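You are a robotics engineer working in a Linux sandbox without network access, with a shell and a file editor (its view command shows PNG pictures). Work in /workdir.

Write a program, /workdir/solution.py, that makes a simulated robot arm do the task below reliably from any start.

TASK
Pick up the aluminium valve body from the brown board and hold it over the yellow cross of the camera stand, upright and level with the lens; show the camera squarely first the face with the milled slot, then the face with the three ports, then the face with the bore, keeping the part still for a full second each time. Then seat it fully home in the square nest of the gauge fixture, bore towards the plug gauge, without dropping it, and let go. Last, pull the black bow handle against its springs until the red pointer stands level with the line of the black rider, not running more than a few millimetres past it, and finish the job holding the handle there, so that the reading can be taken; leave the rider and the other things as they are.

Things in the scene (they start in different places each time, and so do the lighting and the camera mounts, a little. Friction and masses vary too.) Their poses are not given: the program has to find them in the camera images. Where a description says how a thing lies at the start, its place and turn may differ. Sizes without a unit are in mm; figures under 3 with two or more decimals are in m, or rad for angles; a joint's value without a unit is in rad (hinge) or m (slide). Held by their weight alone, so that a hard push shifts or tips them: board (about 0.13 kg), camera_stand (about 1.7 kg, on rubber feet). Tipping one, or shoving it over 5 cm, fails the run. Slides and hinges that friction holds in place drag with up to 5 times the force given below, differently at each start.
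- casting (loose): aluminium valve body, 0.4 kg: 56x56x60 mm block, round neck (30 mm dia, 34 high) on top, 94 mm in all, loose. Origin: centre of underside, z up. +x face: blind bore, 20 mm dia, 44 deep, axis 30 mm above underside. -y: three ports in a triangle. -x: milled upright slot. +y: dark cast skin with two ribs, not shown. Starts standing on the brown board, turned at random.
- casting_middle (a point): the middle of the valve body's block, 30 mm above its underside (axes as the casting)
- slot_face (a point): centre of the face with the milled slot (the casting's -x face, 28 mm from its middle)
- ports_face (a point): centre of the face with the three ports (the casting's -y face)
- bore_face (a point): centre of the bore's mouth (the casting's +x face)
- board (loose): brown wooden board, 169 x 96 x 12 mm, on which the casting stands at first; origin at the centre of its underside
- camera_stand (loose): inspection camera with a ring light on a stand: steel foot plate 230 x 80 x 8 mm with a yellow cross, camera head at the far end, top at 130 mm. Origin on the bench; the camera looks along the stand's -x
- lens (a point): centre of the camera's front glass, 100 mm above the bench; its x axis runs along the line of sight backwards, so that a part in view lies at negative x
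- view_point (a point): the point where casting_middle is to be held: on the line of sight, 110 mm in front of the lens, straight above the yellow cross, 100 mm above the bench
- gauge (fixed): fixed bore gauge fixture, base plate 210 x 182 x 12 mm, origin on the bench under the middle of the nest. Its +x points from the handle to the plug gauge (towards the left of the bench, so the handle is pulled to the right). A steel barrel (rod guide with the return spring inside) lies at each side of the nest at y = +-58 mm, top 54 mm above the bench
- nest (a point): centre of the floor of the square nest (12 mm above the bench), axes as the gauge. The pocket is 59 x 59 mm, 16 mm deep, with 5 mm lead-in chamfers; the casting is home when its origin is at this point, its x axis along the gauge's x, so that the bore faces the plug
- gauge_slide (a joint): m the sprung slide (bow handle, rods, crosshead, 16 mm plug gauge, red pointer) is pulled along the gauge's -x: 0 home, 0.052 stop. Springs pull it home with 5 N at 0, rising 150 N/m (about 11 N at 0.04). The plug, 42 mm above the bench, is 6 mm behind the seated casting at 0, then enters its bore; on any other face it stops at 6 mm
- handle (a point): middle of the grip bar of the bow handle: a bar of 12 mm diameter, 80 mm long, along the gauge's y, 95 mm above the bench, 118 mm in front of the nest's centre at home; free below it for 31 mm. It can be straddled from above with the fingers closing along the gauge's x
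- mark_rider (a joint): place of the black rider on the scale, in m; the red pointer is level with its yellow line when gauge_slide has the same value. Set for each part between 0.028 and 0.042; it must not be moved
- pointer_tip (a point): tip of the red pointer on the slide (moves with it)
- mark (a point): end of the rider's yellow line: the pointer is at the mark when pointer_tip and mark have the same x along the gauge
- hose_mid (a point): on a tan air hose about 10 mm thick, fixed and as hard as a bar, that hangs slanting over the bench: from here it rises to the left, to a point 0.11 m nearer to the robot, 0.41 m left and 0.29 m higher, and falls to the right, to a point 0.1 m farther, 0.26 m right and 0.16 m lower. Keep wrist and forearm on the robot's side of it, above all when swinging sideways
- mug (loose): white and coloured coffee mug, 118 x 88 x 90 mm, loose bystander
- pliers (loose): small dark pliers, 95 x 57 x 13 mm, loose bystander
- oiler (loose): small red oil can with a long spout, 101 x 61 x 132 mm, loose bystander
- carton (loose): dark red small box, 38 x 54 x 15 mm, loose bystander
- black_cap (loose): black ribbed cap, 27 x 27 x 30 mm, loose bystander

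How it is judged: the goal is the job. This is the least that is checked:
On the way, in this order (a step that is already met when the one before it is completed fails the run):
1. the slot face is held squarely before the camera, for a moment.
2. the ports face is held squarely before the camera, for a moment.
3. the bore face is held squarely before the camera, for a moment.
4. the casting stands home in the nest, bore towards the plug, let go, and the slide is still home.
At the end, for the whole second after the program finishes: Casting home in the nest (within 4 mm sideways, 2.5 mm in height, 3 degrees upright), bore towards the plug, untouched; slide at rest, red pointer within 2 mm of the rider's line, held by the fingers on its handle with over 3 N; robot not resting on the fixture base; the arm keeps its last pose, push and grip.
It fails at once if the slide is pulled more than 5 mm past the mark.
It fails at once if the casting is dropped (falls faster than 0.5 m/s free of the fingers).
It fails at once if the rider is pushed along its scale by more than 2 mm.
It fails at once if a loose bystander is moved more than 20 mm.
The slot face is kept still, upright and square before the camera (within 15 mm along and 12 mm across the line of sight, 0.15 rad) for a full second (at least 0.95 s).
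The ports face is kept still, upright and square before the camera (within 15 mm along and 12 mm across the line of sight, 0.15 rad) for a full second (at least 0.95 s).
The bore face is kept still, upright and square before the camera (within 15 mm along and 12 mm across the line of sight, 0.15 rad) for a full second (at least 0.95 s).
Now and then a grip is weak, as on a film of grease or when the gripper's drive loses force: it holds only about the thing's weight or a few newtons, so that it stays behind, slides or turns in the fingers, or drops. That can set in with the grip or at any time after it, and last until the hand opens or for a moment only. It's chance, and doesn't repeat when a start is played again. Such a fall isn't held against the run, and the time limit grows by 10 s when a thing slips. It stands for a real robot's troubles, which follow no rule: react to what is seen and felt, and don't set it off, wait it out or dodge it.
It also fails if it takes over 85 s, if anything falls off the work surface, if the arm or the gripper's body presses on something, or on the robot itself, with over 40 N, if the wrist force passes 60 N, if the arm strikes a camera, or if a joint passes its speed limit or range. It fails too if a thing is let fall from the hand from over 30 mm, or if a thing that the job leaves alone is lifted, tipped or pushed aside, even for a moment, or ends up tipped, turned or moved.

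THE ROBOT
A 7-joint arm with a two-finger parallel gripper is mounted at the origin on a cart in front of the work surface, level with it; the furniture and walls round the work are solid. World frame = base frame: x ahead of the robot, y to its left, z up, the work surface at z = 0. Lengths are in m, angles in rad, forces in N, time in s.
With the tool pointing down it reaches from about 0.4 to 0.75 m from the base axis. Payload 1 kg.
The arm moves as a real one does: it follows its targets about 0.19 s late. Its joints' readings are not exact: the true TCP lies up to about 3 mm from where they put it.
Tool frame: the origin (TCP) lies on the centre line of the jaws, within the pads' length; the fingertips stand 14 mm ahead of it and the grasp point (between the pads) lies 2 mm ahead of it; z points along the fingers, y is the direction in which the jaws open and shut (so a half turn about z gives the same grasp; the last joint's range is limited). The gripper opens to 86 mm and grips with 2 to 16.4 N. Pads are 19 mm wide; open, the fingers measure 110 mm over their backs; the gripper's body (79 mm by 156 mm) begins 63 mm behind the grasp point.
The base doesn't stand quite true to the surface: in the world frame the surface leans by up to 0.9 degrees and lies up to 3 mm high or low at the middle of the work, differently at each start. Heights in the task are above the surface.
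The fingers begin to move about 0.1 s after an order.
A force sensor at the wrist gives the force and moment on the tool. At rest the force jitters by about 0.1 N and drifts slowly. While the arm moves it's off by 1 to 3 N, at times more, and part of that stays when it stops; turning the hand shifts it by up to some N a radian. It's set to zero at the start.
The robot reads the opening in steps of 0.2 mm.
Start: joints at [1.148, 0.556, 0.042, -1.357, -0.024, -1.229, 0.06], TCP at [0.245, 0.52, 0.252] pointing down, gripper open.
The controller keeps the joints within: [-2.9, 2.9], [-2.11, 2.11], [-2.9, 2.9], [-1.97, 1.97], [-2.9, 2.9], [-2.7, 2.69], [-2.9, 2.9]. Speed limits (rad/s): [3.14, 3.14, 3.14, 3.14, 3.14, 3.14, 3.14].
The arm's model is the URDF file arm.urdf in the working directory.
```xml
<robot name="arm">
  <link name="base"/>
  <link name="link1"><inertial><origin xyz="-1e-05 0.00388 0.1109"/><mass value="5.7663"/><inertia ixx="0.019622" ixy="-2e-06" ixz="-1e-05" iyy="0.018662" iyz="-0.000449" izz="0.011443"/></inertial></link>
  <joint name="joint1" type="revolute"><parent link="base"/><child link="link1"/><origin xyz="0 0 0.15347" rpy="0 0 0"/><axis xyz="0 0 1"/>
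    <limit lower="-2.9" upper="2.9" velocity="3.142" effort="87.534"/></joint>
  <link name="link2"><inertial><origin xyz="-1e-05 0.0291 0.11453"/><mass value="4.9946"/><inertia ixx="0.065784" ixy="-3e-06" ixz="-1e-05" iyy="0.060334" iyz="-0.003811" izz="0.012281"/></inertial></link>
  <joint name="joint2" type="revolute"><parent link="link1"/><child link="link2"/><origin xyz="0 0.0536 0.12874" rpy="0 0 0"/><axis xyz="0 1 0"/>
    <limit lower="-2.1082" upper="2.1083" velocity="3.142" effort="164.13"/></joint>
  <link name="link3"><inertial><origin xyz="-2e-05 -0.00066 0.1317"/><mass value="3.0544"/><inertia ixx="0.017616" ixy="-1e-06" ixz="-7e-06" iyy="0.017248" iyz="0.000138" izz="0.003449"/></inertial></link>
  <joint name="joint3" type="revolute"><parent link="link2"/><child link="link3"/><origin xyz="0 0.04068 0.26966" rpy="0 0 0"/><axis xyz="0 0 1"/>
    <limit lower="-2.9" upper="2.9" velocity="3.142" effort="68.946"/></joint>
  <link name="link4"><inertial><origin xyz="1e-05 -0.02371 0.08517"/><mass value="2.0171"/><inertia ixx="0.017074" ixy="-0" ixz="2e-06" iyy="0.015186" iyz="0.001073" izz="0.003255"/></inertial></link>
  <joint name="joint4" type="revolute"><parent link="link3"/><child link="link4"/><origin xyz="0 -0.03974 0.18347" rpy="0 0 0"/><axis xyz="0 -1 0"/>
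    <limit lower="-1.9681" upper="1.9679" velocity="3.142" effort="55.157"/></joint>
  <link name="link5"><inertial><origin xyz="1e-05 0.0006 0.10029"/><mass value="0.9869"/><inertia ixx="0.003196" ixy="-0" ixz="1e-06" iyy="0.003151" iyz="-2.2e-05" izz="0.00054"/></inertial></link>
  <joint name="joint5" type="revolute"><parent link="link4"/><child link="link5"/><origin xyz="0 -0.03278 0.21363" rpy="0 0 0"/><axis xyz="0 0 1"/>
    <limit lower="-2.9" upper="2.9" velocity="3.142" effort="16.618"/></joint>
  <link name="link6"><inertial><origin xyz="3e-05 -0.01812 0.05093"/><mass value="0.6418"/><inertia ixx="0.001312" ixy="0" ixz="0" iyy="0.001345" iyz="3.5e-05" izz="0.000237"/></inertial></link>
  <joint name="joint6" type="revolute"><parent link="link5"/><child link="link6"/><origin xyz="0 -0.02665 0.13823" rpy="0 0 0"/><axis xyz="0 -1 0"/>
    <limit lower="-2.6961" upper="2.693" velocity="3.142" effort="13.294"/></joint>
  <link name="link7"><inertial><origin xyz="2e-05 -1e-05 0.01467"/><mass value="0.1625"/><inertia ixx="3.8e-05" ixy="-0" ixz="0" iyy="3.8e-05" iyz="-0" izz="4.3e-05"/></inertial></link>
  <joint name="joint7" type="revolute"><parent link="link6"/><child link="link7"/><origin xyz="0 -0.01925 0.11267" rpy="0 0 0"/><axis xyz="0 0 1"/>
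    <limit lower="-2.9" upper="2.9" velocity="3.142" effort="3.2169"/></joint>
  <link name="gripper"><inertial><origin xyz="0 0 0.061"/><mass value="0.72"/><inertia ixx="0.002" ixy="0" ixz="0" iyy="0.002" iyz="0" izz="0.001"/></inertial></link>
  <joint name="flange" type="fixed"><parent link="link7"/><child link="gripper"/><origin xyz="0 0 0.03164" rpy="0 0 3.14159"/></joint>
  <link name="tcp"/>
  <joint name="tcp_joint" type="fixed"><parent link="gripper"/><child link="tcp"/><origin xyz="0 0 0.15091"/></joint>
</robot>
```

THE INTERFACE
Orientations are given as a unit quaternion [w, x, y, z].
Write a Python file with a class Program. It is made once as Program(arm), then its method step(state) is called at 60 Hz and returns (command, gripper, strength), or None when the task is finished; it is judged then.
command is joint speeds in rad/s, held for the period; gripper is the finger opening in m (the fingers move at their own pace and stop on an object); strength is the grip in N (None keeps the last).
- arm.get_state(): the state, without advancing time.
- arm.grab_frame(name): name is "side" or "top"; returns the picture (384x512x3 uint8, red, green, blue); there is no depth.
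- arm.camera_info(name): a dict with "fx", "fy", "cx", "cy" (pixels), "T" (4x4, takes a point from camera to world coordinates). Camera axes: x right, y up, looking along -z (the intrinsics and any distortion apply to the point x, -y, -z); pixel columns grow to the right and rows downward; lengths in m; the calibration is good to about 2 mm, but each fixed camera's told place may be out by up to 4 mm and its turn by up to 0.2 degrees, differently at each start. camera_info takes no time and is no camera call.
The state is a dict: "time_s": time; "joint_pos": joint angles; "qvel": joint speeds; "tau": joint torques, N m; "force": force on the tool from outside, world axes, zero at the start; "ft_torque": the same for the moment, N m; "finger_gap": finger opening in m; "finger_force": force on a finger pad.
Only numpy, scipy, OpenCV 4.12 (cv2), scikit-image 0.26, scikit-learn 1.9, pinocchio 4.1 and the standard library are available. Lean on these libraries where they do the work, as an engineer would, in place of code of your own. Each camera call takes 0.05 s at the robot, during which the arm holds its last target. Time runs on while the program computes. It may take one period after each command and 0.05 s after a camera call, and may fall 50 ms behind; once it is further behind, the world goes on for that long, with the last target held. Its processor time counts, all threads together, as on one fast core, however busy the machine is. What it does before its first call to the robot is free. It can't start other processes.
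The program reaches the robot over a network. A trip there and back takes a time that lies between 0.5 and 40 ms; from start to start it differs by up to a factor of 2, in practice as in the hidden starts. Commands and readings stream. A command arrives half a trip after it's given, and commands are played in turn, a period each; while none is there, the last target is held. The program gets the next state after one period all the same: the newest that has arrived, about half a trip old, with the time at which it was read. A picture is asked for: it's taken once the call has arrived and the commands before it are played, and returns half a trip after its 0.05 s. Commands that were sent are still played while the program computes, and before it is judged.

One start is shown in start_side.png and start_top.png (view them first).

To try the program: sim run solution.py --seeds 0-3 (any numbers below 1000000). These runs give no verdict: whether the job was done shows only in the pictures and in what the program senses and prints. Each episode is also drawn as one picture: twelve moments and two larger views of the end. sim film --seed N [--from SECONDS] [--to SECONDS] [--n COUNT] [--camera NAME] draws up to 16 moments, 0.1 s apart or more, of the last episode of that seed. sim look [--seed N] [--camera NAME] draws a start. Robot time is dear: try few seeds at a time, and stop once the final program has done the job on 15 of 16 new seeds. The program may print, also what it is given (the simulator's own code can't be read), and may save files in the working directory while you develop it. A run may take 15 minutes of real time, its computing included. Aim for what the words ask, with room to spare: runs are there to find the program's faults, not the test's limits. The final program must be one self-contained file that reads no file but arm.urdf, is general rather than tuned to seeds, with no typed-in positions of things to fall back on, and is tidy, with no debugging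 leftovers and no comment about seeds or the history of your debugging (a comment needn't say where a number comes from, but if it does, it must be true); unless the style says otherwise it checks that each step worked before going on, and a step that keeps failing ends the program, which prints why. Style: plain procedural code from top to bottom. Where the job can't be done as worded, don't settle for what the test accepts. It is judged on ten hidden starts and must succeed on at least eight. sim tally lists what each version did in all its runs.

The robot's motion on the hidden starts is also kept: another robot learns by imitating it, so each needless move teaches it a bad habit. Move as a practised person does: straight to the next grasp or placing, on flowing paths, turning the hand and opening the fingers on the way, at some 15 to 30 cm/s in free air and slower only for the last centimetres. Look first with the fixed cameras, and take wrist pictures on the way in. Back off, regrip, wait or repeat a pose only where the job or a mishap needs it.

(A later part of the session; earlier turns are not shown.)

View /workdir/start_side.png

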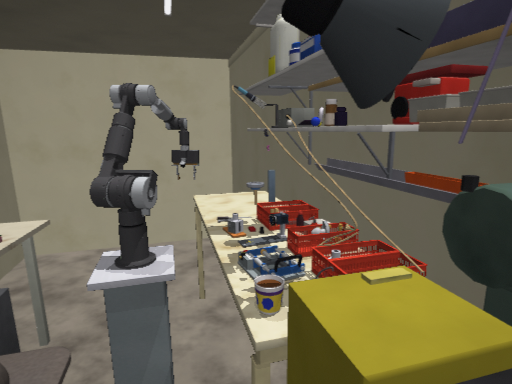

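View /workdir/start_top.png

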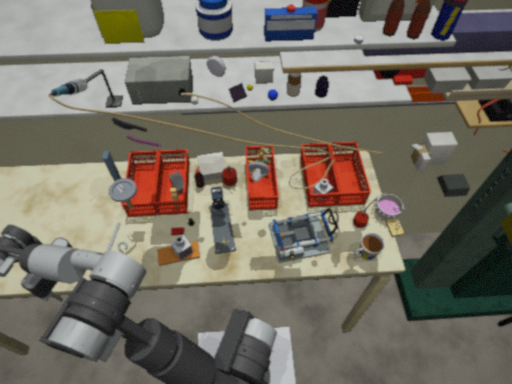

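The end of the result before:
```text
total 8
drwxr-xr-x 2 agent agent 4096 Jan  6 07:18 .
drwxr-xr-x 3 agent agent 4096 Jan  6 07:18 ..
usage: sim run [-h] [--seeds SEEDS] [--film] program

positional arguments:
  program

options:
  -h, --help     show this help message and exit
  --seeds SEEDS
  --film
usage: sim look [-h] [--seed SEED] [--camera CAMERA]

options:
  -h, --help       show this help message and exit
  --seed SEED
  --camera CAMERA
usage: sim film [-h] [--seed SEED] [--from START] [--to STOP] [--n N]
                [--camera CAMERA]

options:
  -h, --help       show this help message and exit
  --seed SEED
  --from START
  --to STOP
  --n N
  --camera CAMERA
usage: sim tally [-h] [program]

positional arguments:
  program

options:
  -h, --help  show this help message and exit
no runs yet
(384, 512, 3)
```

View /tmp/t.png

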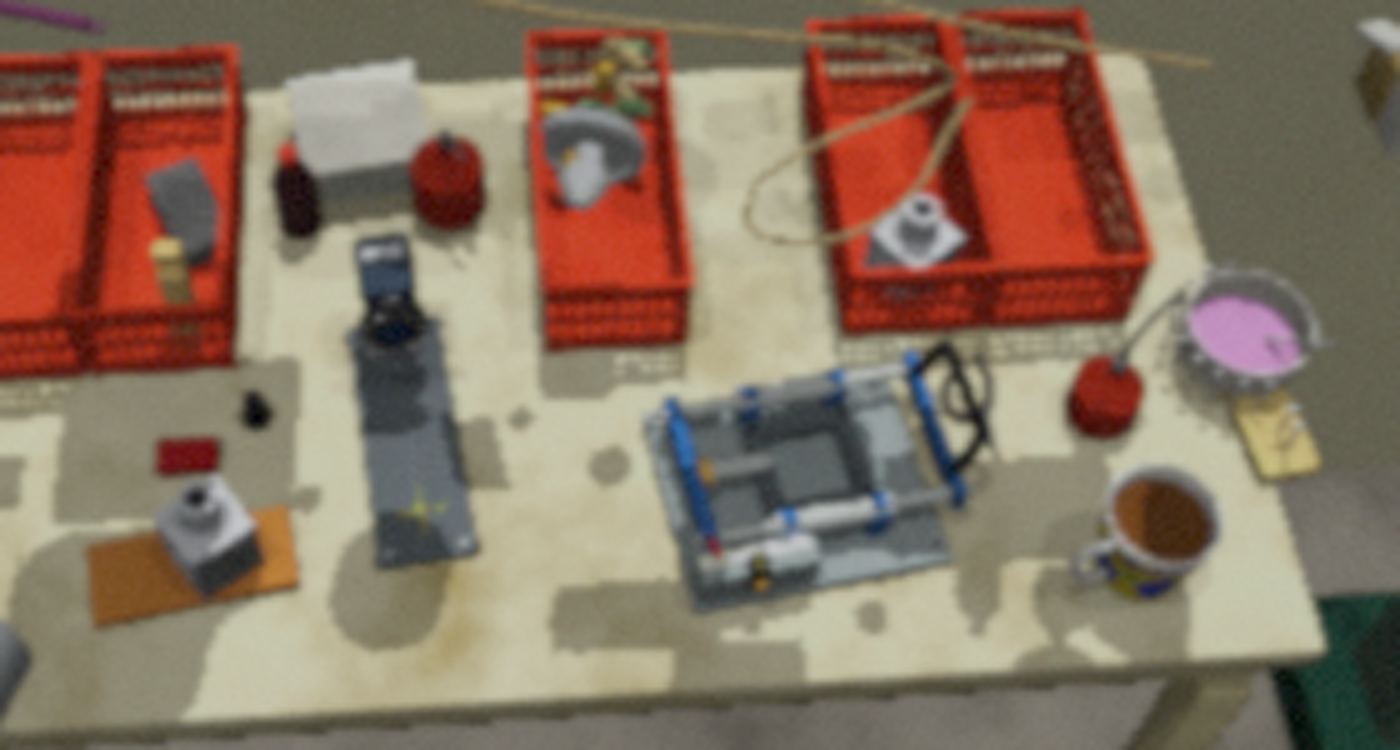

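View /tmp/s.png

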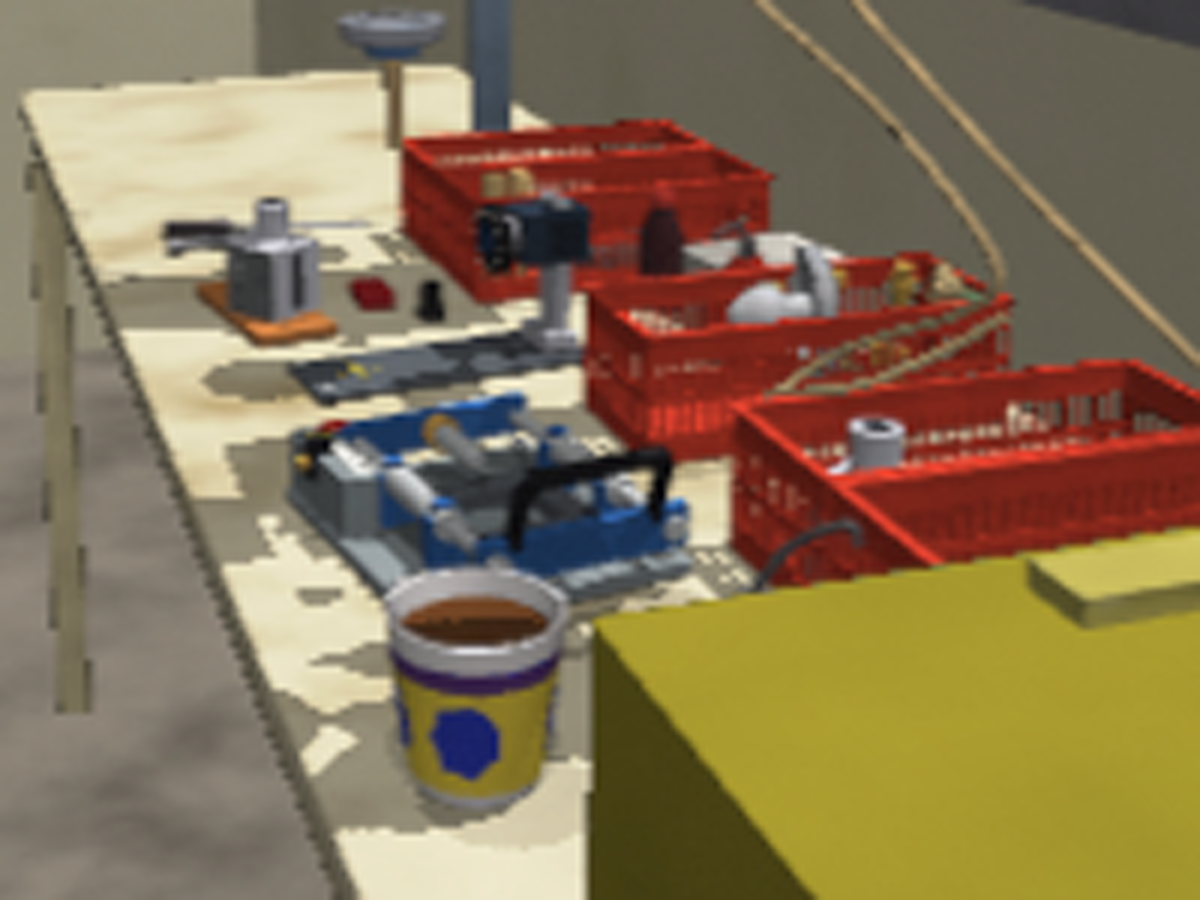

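```bash
cd /workdir && sim look --seed 1; sim look --seed 1 --camera top; sim look --seed 1 --camera foo; ls -la pics
mkdir -p dev data
cat > dev/grab.py <<'E'
import numpy as np, pickle, time, os
class Program:
    def __init__(s, arm):
        d={}
        d['st']=arm.get_state()
        for c in ('top','side'):
            d[c+'_info']=arm.camera_info(c)
            d[c]=[arm.grab_frame(c) for i in range(6)]
        d['st2']=arm.get_state()
        print(d['st'],d['st2'],d['top_info'],d['side_info'])
        n=len(os.listdir('/workdir/data'))
        pickle.dump(d,open('/workdir/data/g_%d.pkl'%time.time_ns(),'wb'))
    def step(s,state): return None
E
time sim run dev/grab.py --seeds 0-1; ls data pics
```

```text
picture: /workdir/pics/look_1.png
picture: /workdir/pics/look_2.png
total 516
drwxr-xr-x 2 agent agent   4096 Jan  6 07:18 .
drwxr-xr-x 3 agent agent   4096 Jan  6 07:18 ..
-rw-r--r-- 1 agent agent 217728 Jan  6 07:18 look_1.png
-rw-r--r-- 1 agent agent 296829 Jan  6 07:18 look_2.png
seed 0: ran (1.91 s)
  peaks (forces smoothed over 0.04 s; joint_speed as a share of its limit): {'wrist_N': 0.93, 'joint_speed': 0.01}
  printed:
    {'time_s': 0.0, 'joint_pos': array([ 1.14761816,  0.56663417,  0.04390011, -1.35827473, -0.02131758,
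           -1.22939263,  0.06035818]), 'qvel': array([-4.53849605e-03,  1.03873956e-02, -7.88502958e-05, -5.54728280e-03,
            2.24622351e-03,  5.32864347e-03,  2.57949374e-04]), 'tau': array([-1.48296279e-01, -3.01045743e+01, -1.85561565e+00,  1.23545891e+01,
           -6.41287741e-01, -4.85596102e-02,  1.56271360e-02]), 'force': array([0., 0., 0.]), 'ft_torque': array([-0.00270967, -0.00175272, -0.00407577]), 'finger_force': 0.0, 'finger_gap': 0.085632} {'time_s': 0.6083, 'joint_pos': array([ 1.14773151,  0.56605574,  0.0436963 , -1.35723009, -0.02155247,
           -1.2291699 ,  0.06027224]), 'qvel': array([ 0.00099209, -0.00513841, -0.00187602,  0.00888747, -0.00330455,
            0.00350141,  0.00012934]), 'tau': array([-1.34063983e-01, -3.00794239e+01, -1.85167872e+00,  1.25176034e+01,
           -6.26198530e-01, -5.89687678e-02, -1.46562986e-02]), 'force': array([0.05151318, 0.21682497, 0.67075389]), 'ft_torque': array([ 0.01683181, -0.0015266 ,  0.0119945 ]), 'finger_force': 0.0, 'finger_gap': 0.085632} {'fx': 374.2356988670092, 'fy': 374.2356988670092, 'cx': 258.9134469595175, 'cy': 197.62680930963106, 'T': array([[-0.09863503,  0.82586892, -0.55516813, -0.2055999 ],
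           [-0.99511273, -0.08447437,  0.05113446,  0.00972682],
           [-0.00466712,  0.55749852,  0.83016481,  1.34577799],
           [ 0.        ,  0.        ,  0.        ,  1.        ]])} {'fx': 320.6946627011283, 'fy': 320.6946627011283, 'cx': 256.9003247848381, 'cy': 197.40432657088334, 'T': array([[ 0.95906125,  0.07044877, -0.27429636,  0.14921982],
           [-0.2821703 ,  0.15524144, -0.94672067, -1.32344707],
           [-0.02411314,  0.98536139,  0.1687646 ,  0.47904839],
           [ 0.        ,  0.        ,  0.        ,  1.        ]])}
seed 1: ran (1.92 s)
  peaks (forces smoothed over 0.04 s; joint_speed as a share of its limit): {'wrist_N': 0.12, 'joint_speed': 0.0}
  printed:
    {'time_s': 0.0, 'joint_pos': array([ 1.14785404,  0.55588721,  0.04368402, -1.36551491, -0.02148694,
           -1.22928432,  0.06028736]), 'qvel': array([-0.007336  , -0.00075358, -0.00242431,  0.00163453, -0.00179885,
           -0.00041515,  0.0008665 ]), 'tau': array([-3.92822682e-01, -3.98471166e+01, -1.81300097e+00,  9.05972431e+00,
           -6.47161143e-01, -1.04757222e-02,  1.52891111e-02]), 'force': array([0., 0., 0.]), 'ft_torque': array([ 0.00402202, -0.00920219,  0.00272256]), 'finger_force': 0.0, 'finger_gap': 0.085632} {'time_s': 0.6167, 'joint_pos': array([ 1.14793099,  0.55577602,  0.04374525, -1.36555934, -0.02145267,
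           -1.22930341,  0.06026368]), 'qvel': array([-0.00131017,  0.00033862, -0.00067536,  0.00024908, -0.00170338,
            0.00076487,  0.00056246]), 'tau': array([-3.85135050e-01, -3.99026028e+01, -1.80239611e+00,  9.06634670e+00,
           -6.71700722e-01,  4.73277907e-03,  1.03734818e-02]), 'force': array([-0.05661099,  0.05112599,  0.03729902]), 'ft_torque': array([0.00254885, 0.01238447, 0.00620047]), 'finger_force': 0.0, 'finger_gap': 0.085632} {'fx': 374.2356988670092, 'fy': 374.2356988670092, 'cx': 258.9134469595175, 'cy': 197.62680930963106, 'T': array([[-0.13859922,  0.83888015, -0.52637473, -0.18701122],
           [-0.99029936, -0.12269281,  0.06522   ,  0.0106165 ],
           [-0.00987063,  0.530308  ,  0.8477476 ,  1.34792641],
           [ 0.        ,  0.        ,  0.        ,  1.        ]])} {'fx': 320.6946627011283, 'fy': 320.6946627011283, 'cx': 256.9003247848381, 'cy': 197.40432657088334, 'T': array([[ 0.96253687,  0.07833911, -0.25958768,  0.17299104],
           [-0.27024923,  0.19915853, -0.94196668, -1.31378333],
           [-0.02209374,  0.97683103,  0.21286851,  0.51485407],
           [ 0.        ,  0.        ,  0.        ,  1.        ]])}
2 run
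data:
g_1799219917863593694.pkl
g_1799219919158804287.pkl

pics:
look_1.png
look_2.png
refused: cameras: side, top

real	0m7.363s
user	0m0.021s
sys	0m0.004s
```

```bash
cd /workdir && sed -i "s/        print(d.*//" dev/grab.py && sim run dev/grab.py --seeds 2-23 | grep -c ran; cd data; i=0; for f in $(ls g_*.pkl | sort); do mv $f s$i.pkl; i=$((i+1)); done; ls; cd ..
cat > dev/mont.py <<'E'
import pickle,cv2,numpy as np
D=[pickle.load(open(f'data/s{i}.pkl','rb')) for i in range(24)]
for c in('top','side'):
    P=np.array([d[c+'_info']['T'][:3,3] for d in D]);print(c,P.mean(0),P.std(0))
    f=np.array(D[0][c]).astype(float);print('noise',f.std(0,ddof=1).mean())
def m(c,sl,s,idx,cols):
    ims=[cv2.resize(np.mean(D[i][c],0).astype(np.uint8)[sl][...,::-1],None,fx=s,fy=s,interpolation=cv2.INTER_CUBIC) for i in idx]
    return np.vstack([np.hstack(ims[k:k+cols]) for k in range(0,len(ims),cols)])
cv2.imwrite('/tmp/t.png',m('top',np.s_[150:300,120:420],2,range(12),3))
cv2.imwrite('/tmp/s.png',m('side',np.s_[170:330,170:370],2.4,range(12),4))
E
python3 dev/mont.py
```

View /tmp/t.png

View /tmp/s.png

```text
22
s0.pkl
s1.pkl
s10.pkl
s11.pkl
s12.pkl
s13.pkl
s14.pkl
s15.pkl
s16.pkl
s17.pkl
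s18.pkl
s19.pkl
s2.pkl
s20.pkl
s21.pkl
s22.pkl
s23.pkl
s3.pkl
s4.pkl
s5.pkl
s6.pkl
s7.pkl
s8.pkl
s9.pkl
top [-0.21606825  0.00335701  1.3555581 ] [0.01765274 0.01227454 0.01576424]
noise 1.5336813572508716
side [ 0.1649727  -1.32390371  0.49705671] [0.01235457 0.01288618 0.01576219]
noise 0.49256969275579343
```

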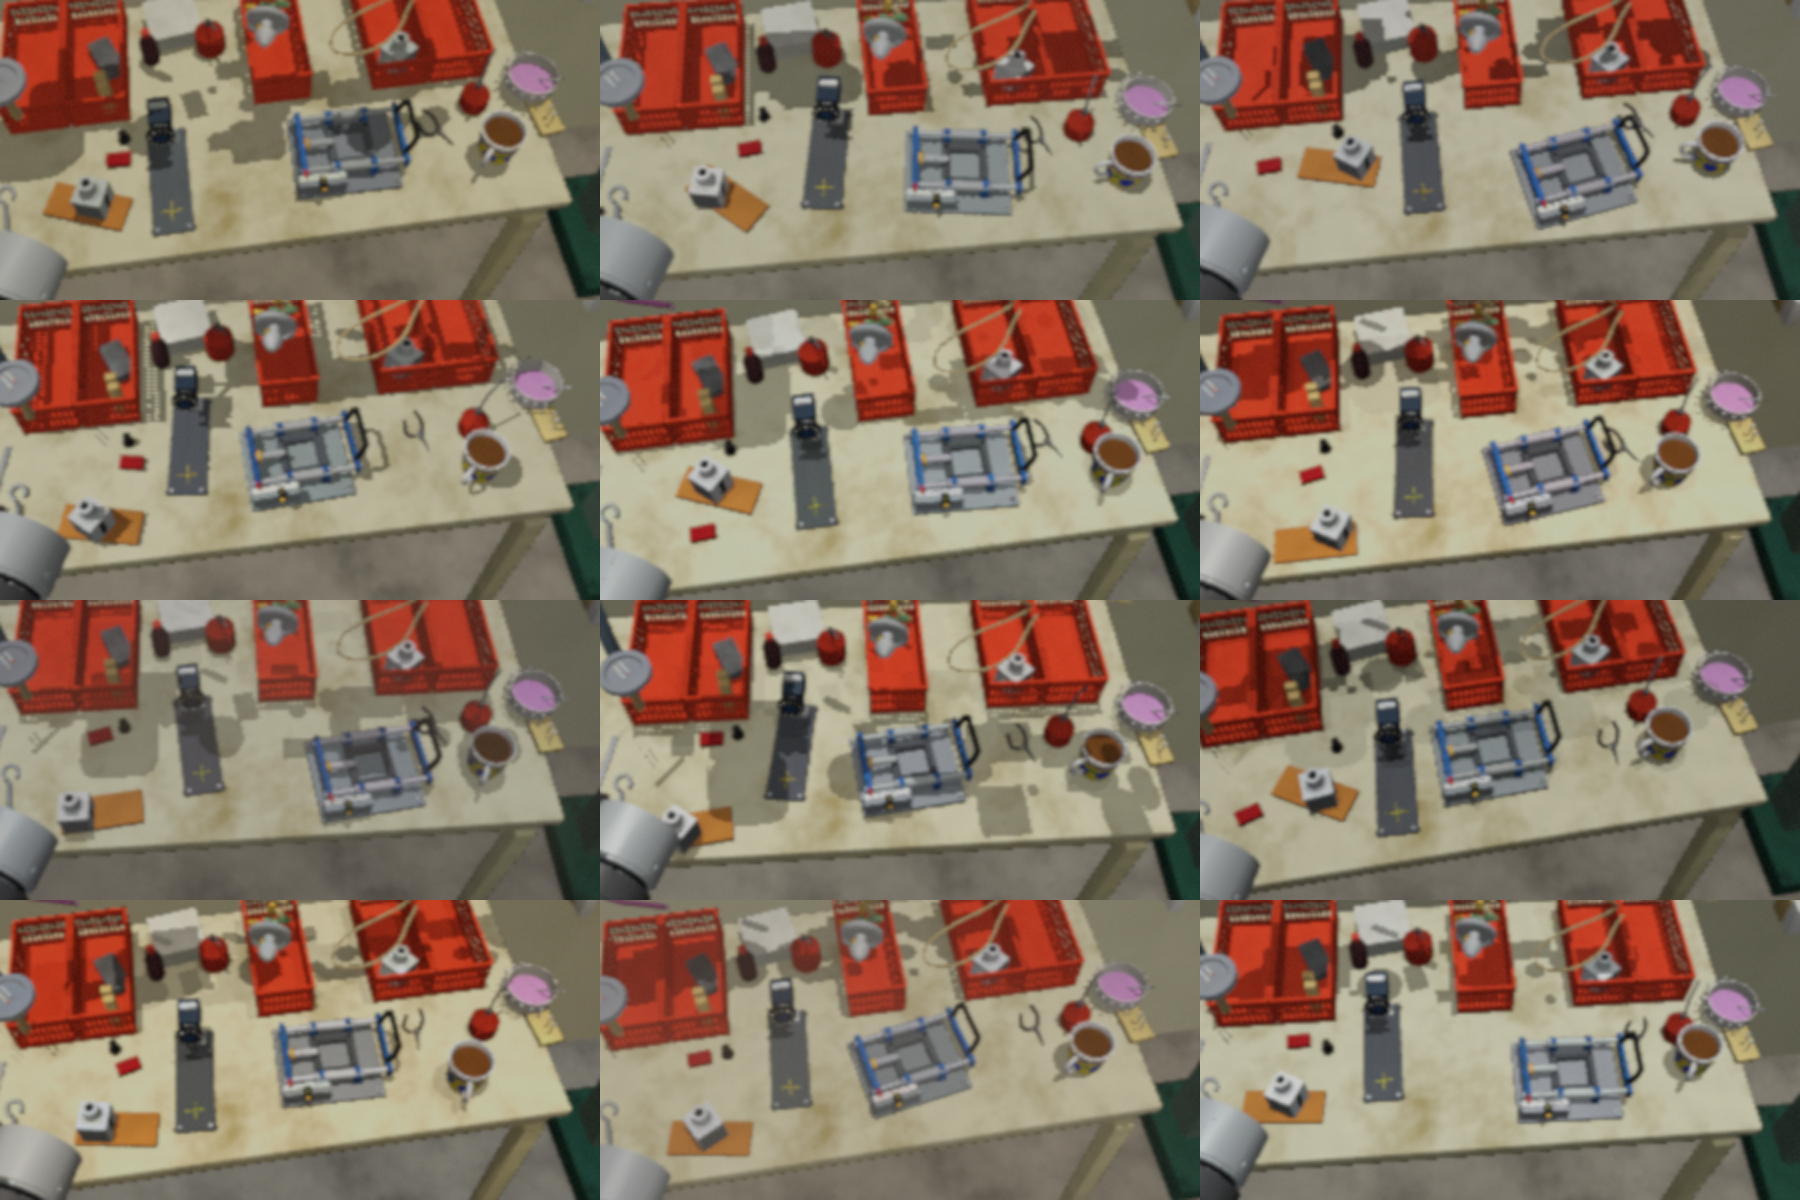

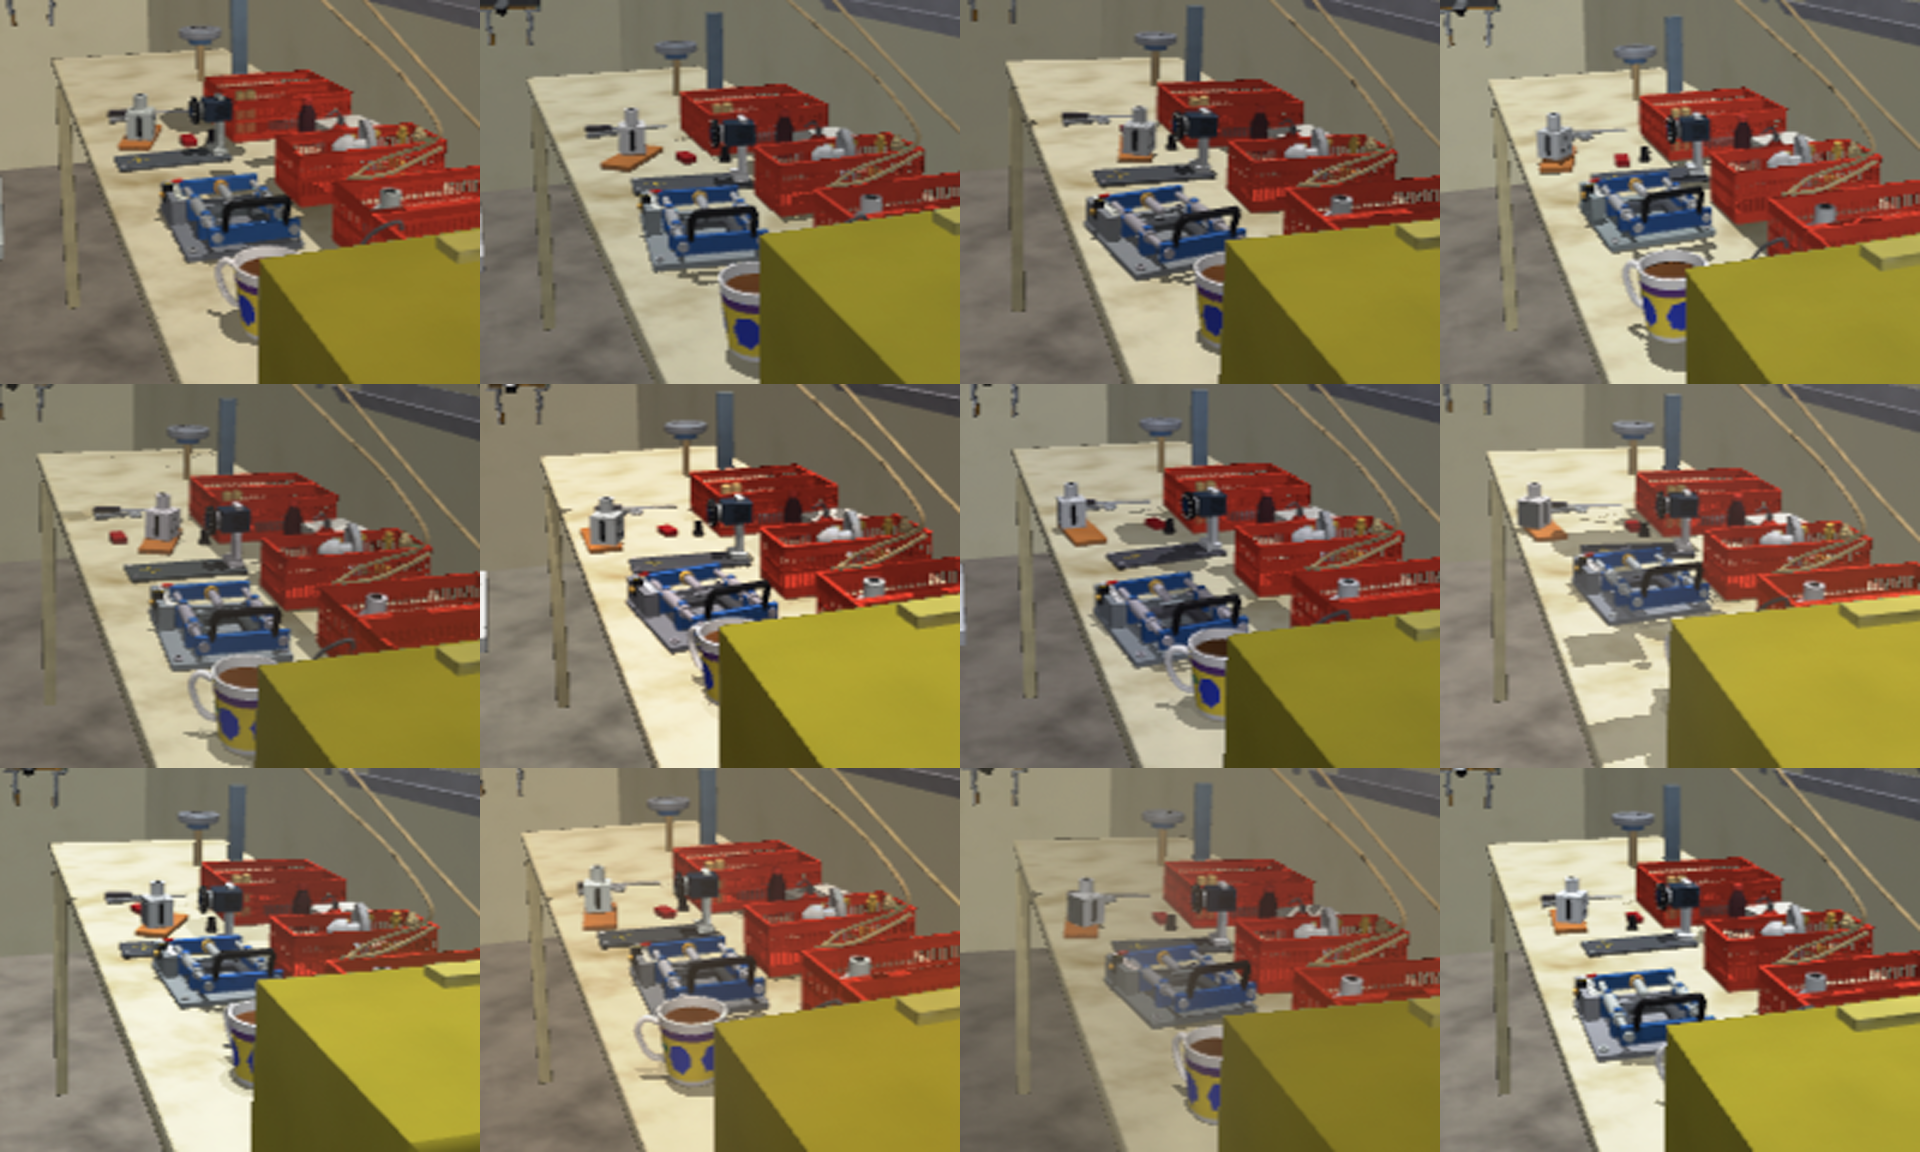

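```bash
cd /workdir && cat > dev/common.py <<'E'
import pickle,cv2,numpy as np
def load(i): return pickle.load(open(f'/workdir/data/s{i}.pkl','rb'))
def proj(info,P):
    T=info['T'];q=(np.asarray(P)-T[:3,3])@T[:3,:3]
    return np.stack([info['cx']+info['fx']*q[...,0]/-q[...,2],info['cy']+info['fy']*q[...,1]/q[...,2]],-1)
def back(info,uv,z):
    uv=np.asarray(uv,float);T=info['T']
    d=np.stack([(uv[...,0]-info['cx'])/info['fx'],-(uv[...,1]-info['cy'])/info['fy'],-np.ones(uv.shape[:-1])],-1)@T[:3,:3].T
    return T[:3,3]+d*((z-T[2,3])/d[...,2])[...,None]
def crop(im,c,w,h,s,interp=cv2.INTER_CUBIC):
    x,y=int(c[0])-w//2,int(c[1])-h//2
    return cv2.resize(np.clip(im[y:y+h,x:x+w,::-1],0,255).astype(np.uint8),None,fx=s,fy=s,interpolation=interp)
def grid(ims,cols):
    ims=list(ims)
    while len(ims)%cols: ims.append(ims[0]*0)
    return np.vstack([np.hstack(ims[k:k+cols]) for k in range(0,len(ims),cols)])
E
cat > dev/m2.py <<'E'
from common import *
D=[load(i) for i in range(24)]
cv2.imwrite('/tmp/t.png',grid([crop(np.mean(d['top'],0),(270,225),300,150,2) for d in D[12:]],3))
o=[];o2=[]
for i in (1,2,5,11):
    d=D[i];im=np.mean(d['top'],0)
    m=(im[...,2]-im[...,0]>35);m[:190]=0;m[:,:230]=0;m[:,350:]=0
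    c=np.argwhere(m).mean(0)[::-1]
    o.append(crop(im,c+[2,4],84,64,11))
    p=back(d['top_info'],c,0.045);print(p)
    o2.append(crop(np.mean(d['side'],0),proj(d['side_info'],p),84,64,11,cv2.INTER_NEAREST))
cv2.imwrite('/tmp/g.png',grid(o,2));cv2.imwrite('/tmp/g2.png',grid(o2,2))
E
python3 dev/m2.py
```

View /tmp/t.png

View /tmp/g.png

View /tmp/g2.png

```text
[ 0.49797925 -0.22212437  0.045     ]
[ 0.4673556 -0.2524204  0.045    ]
[ 0.48534205 -0.19993634  0.045     ]
[ 0.46925348 -0.25688243  0.045     ]
```

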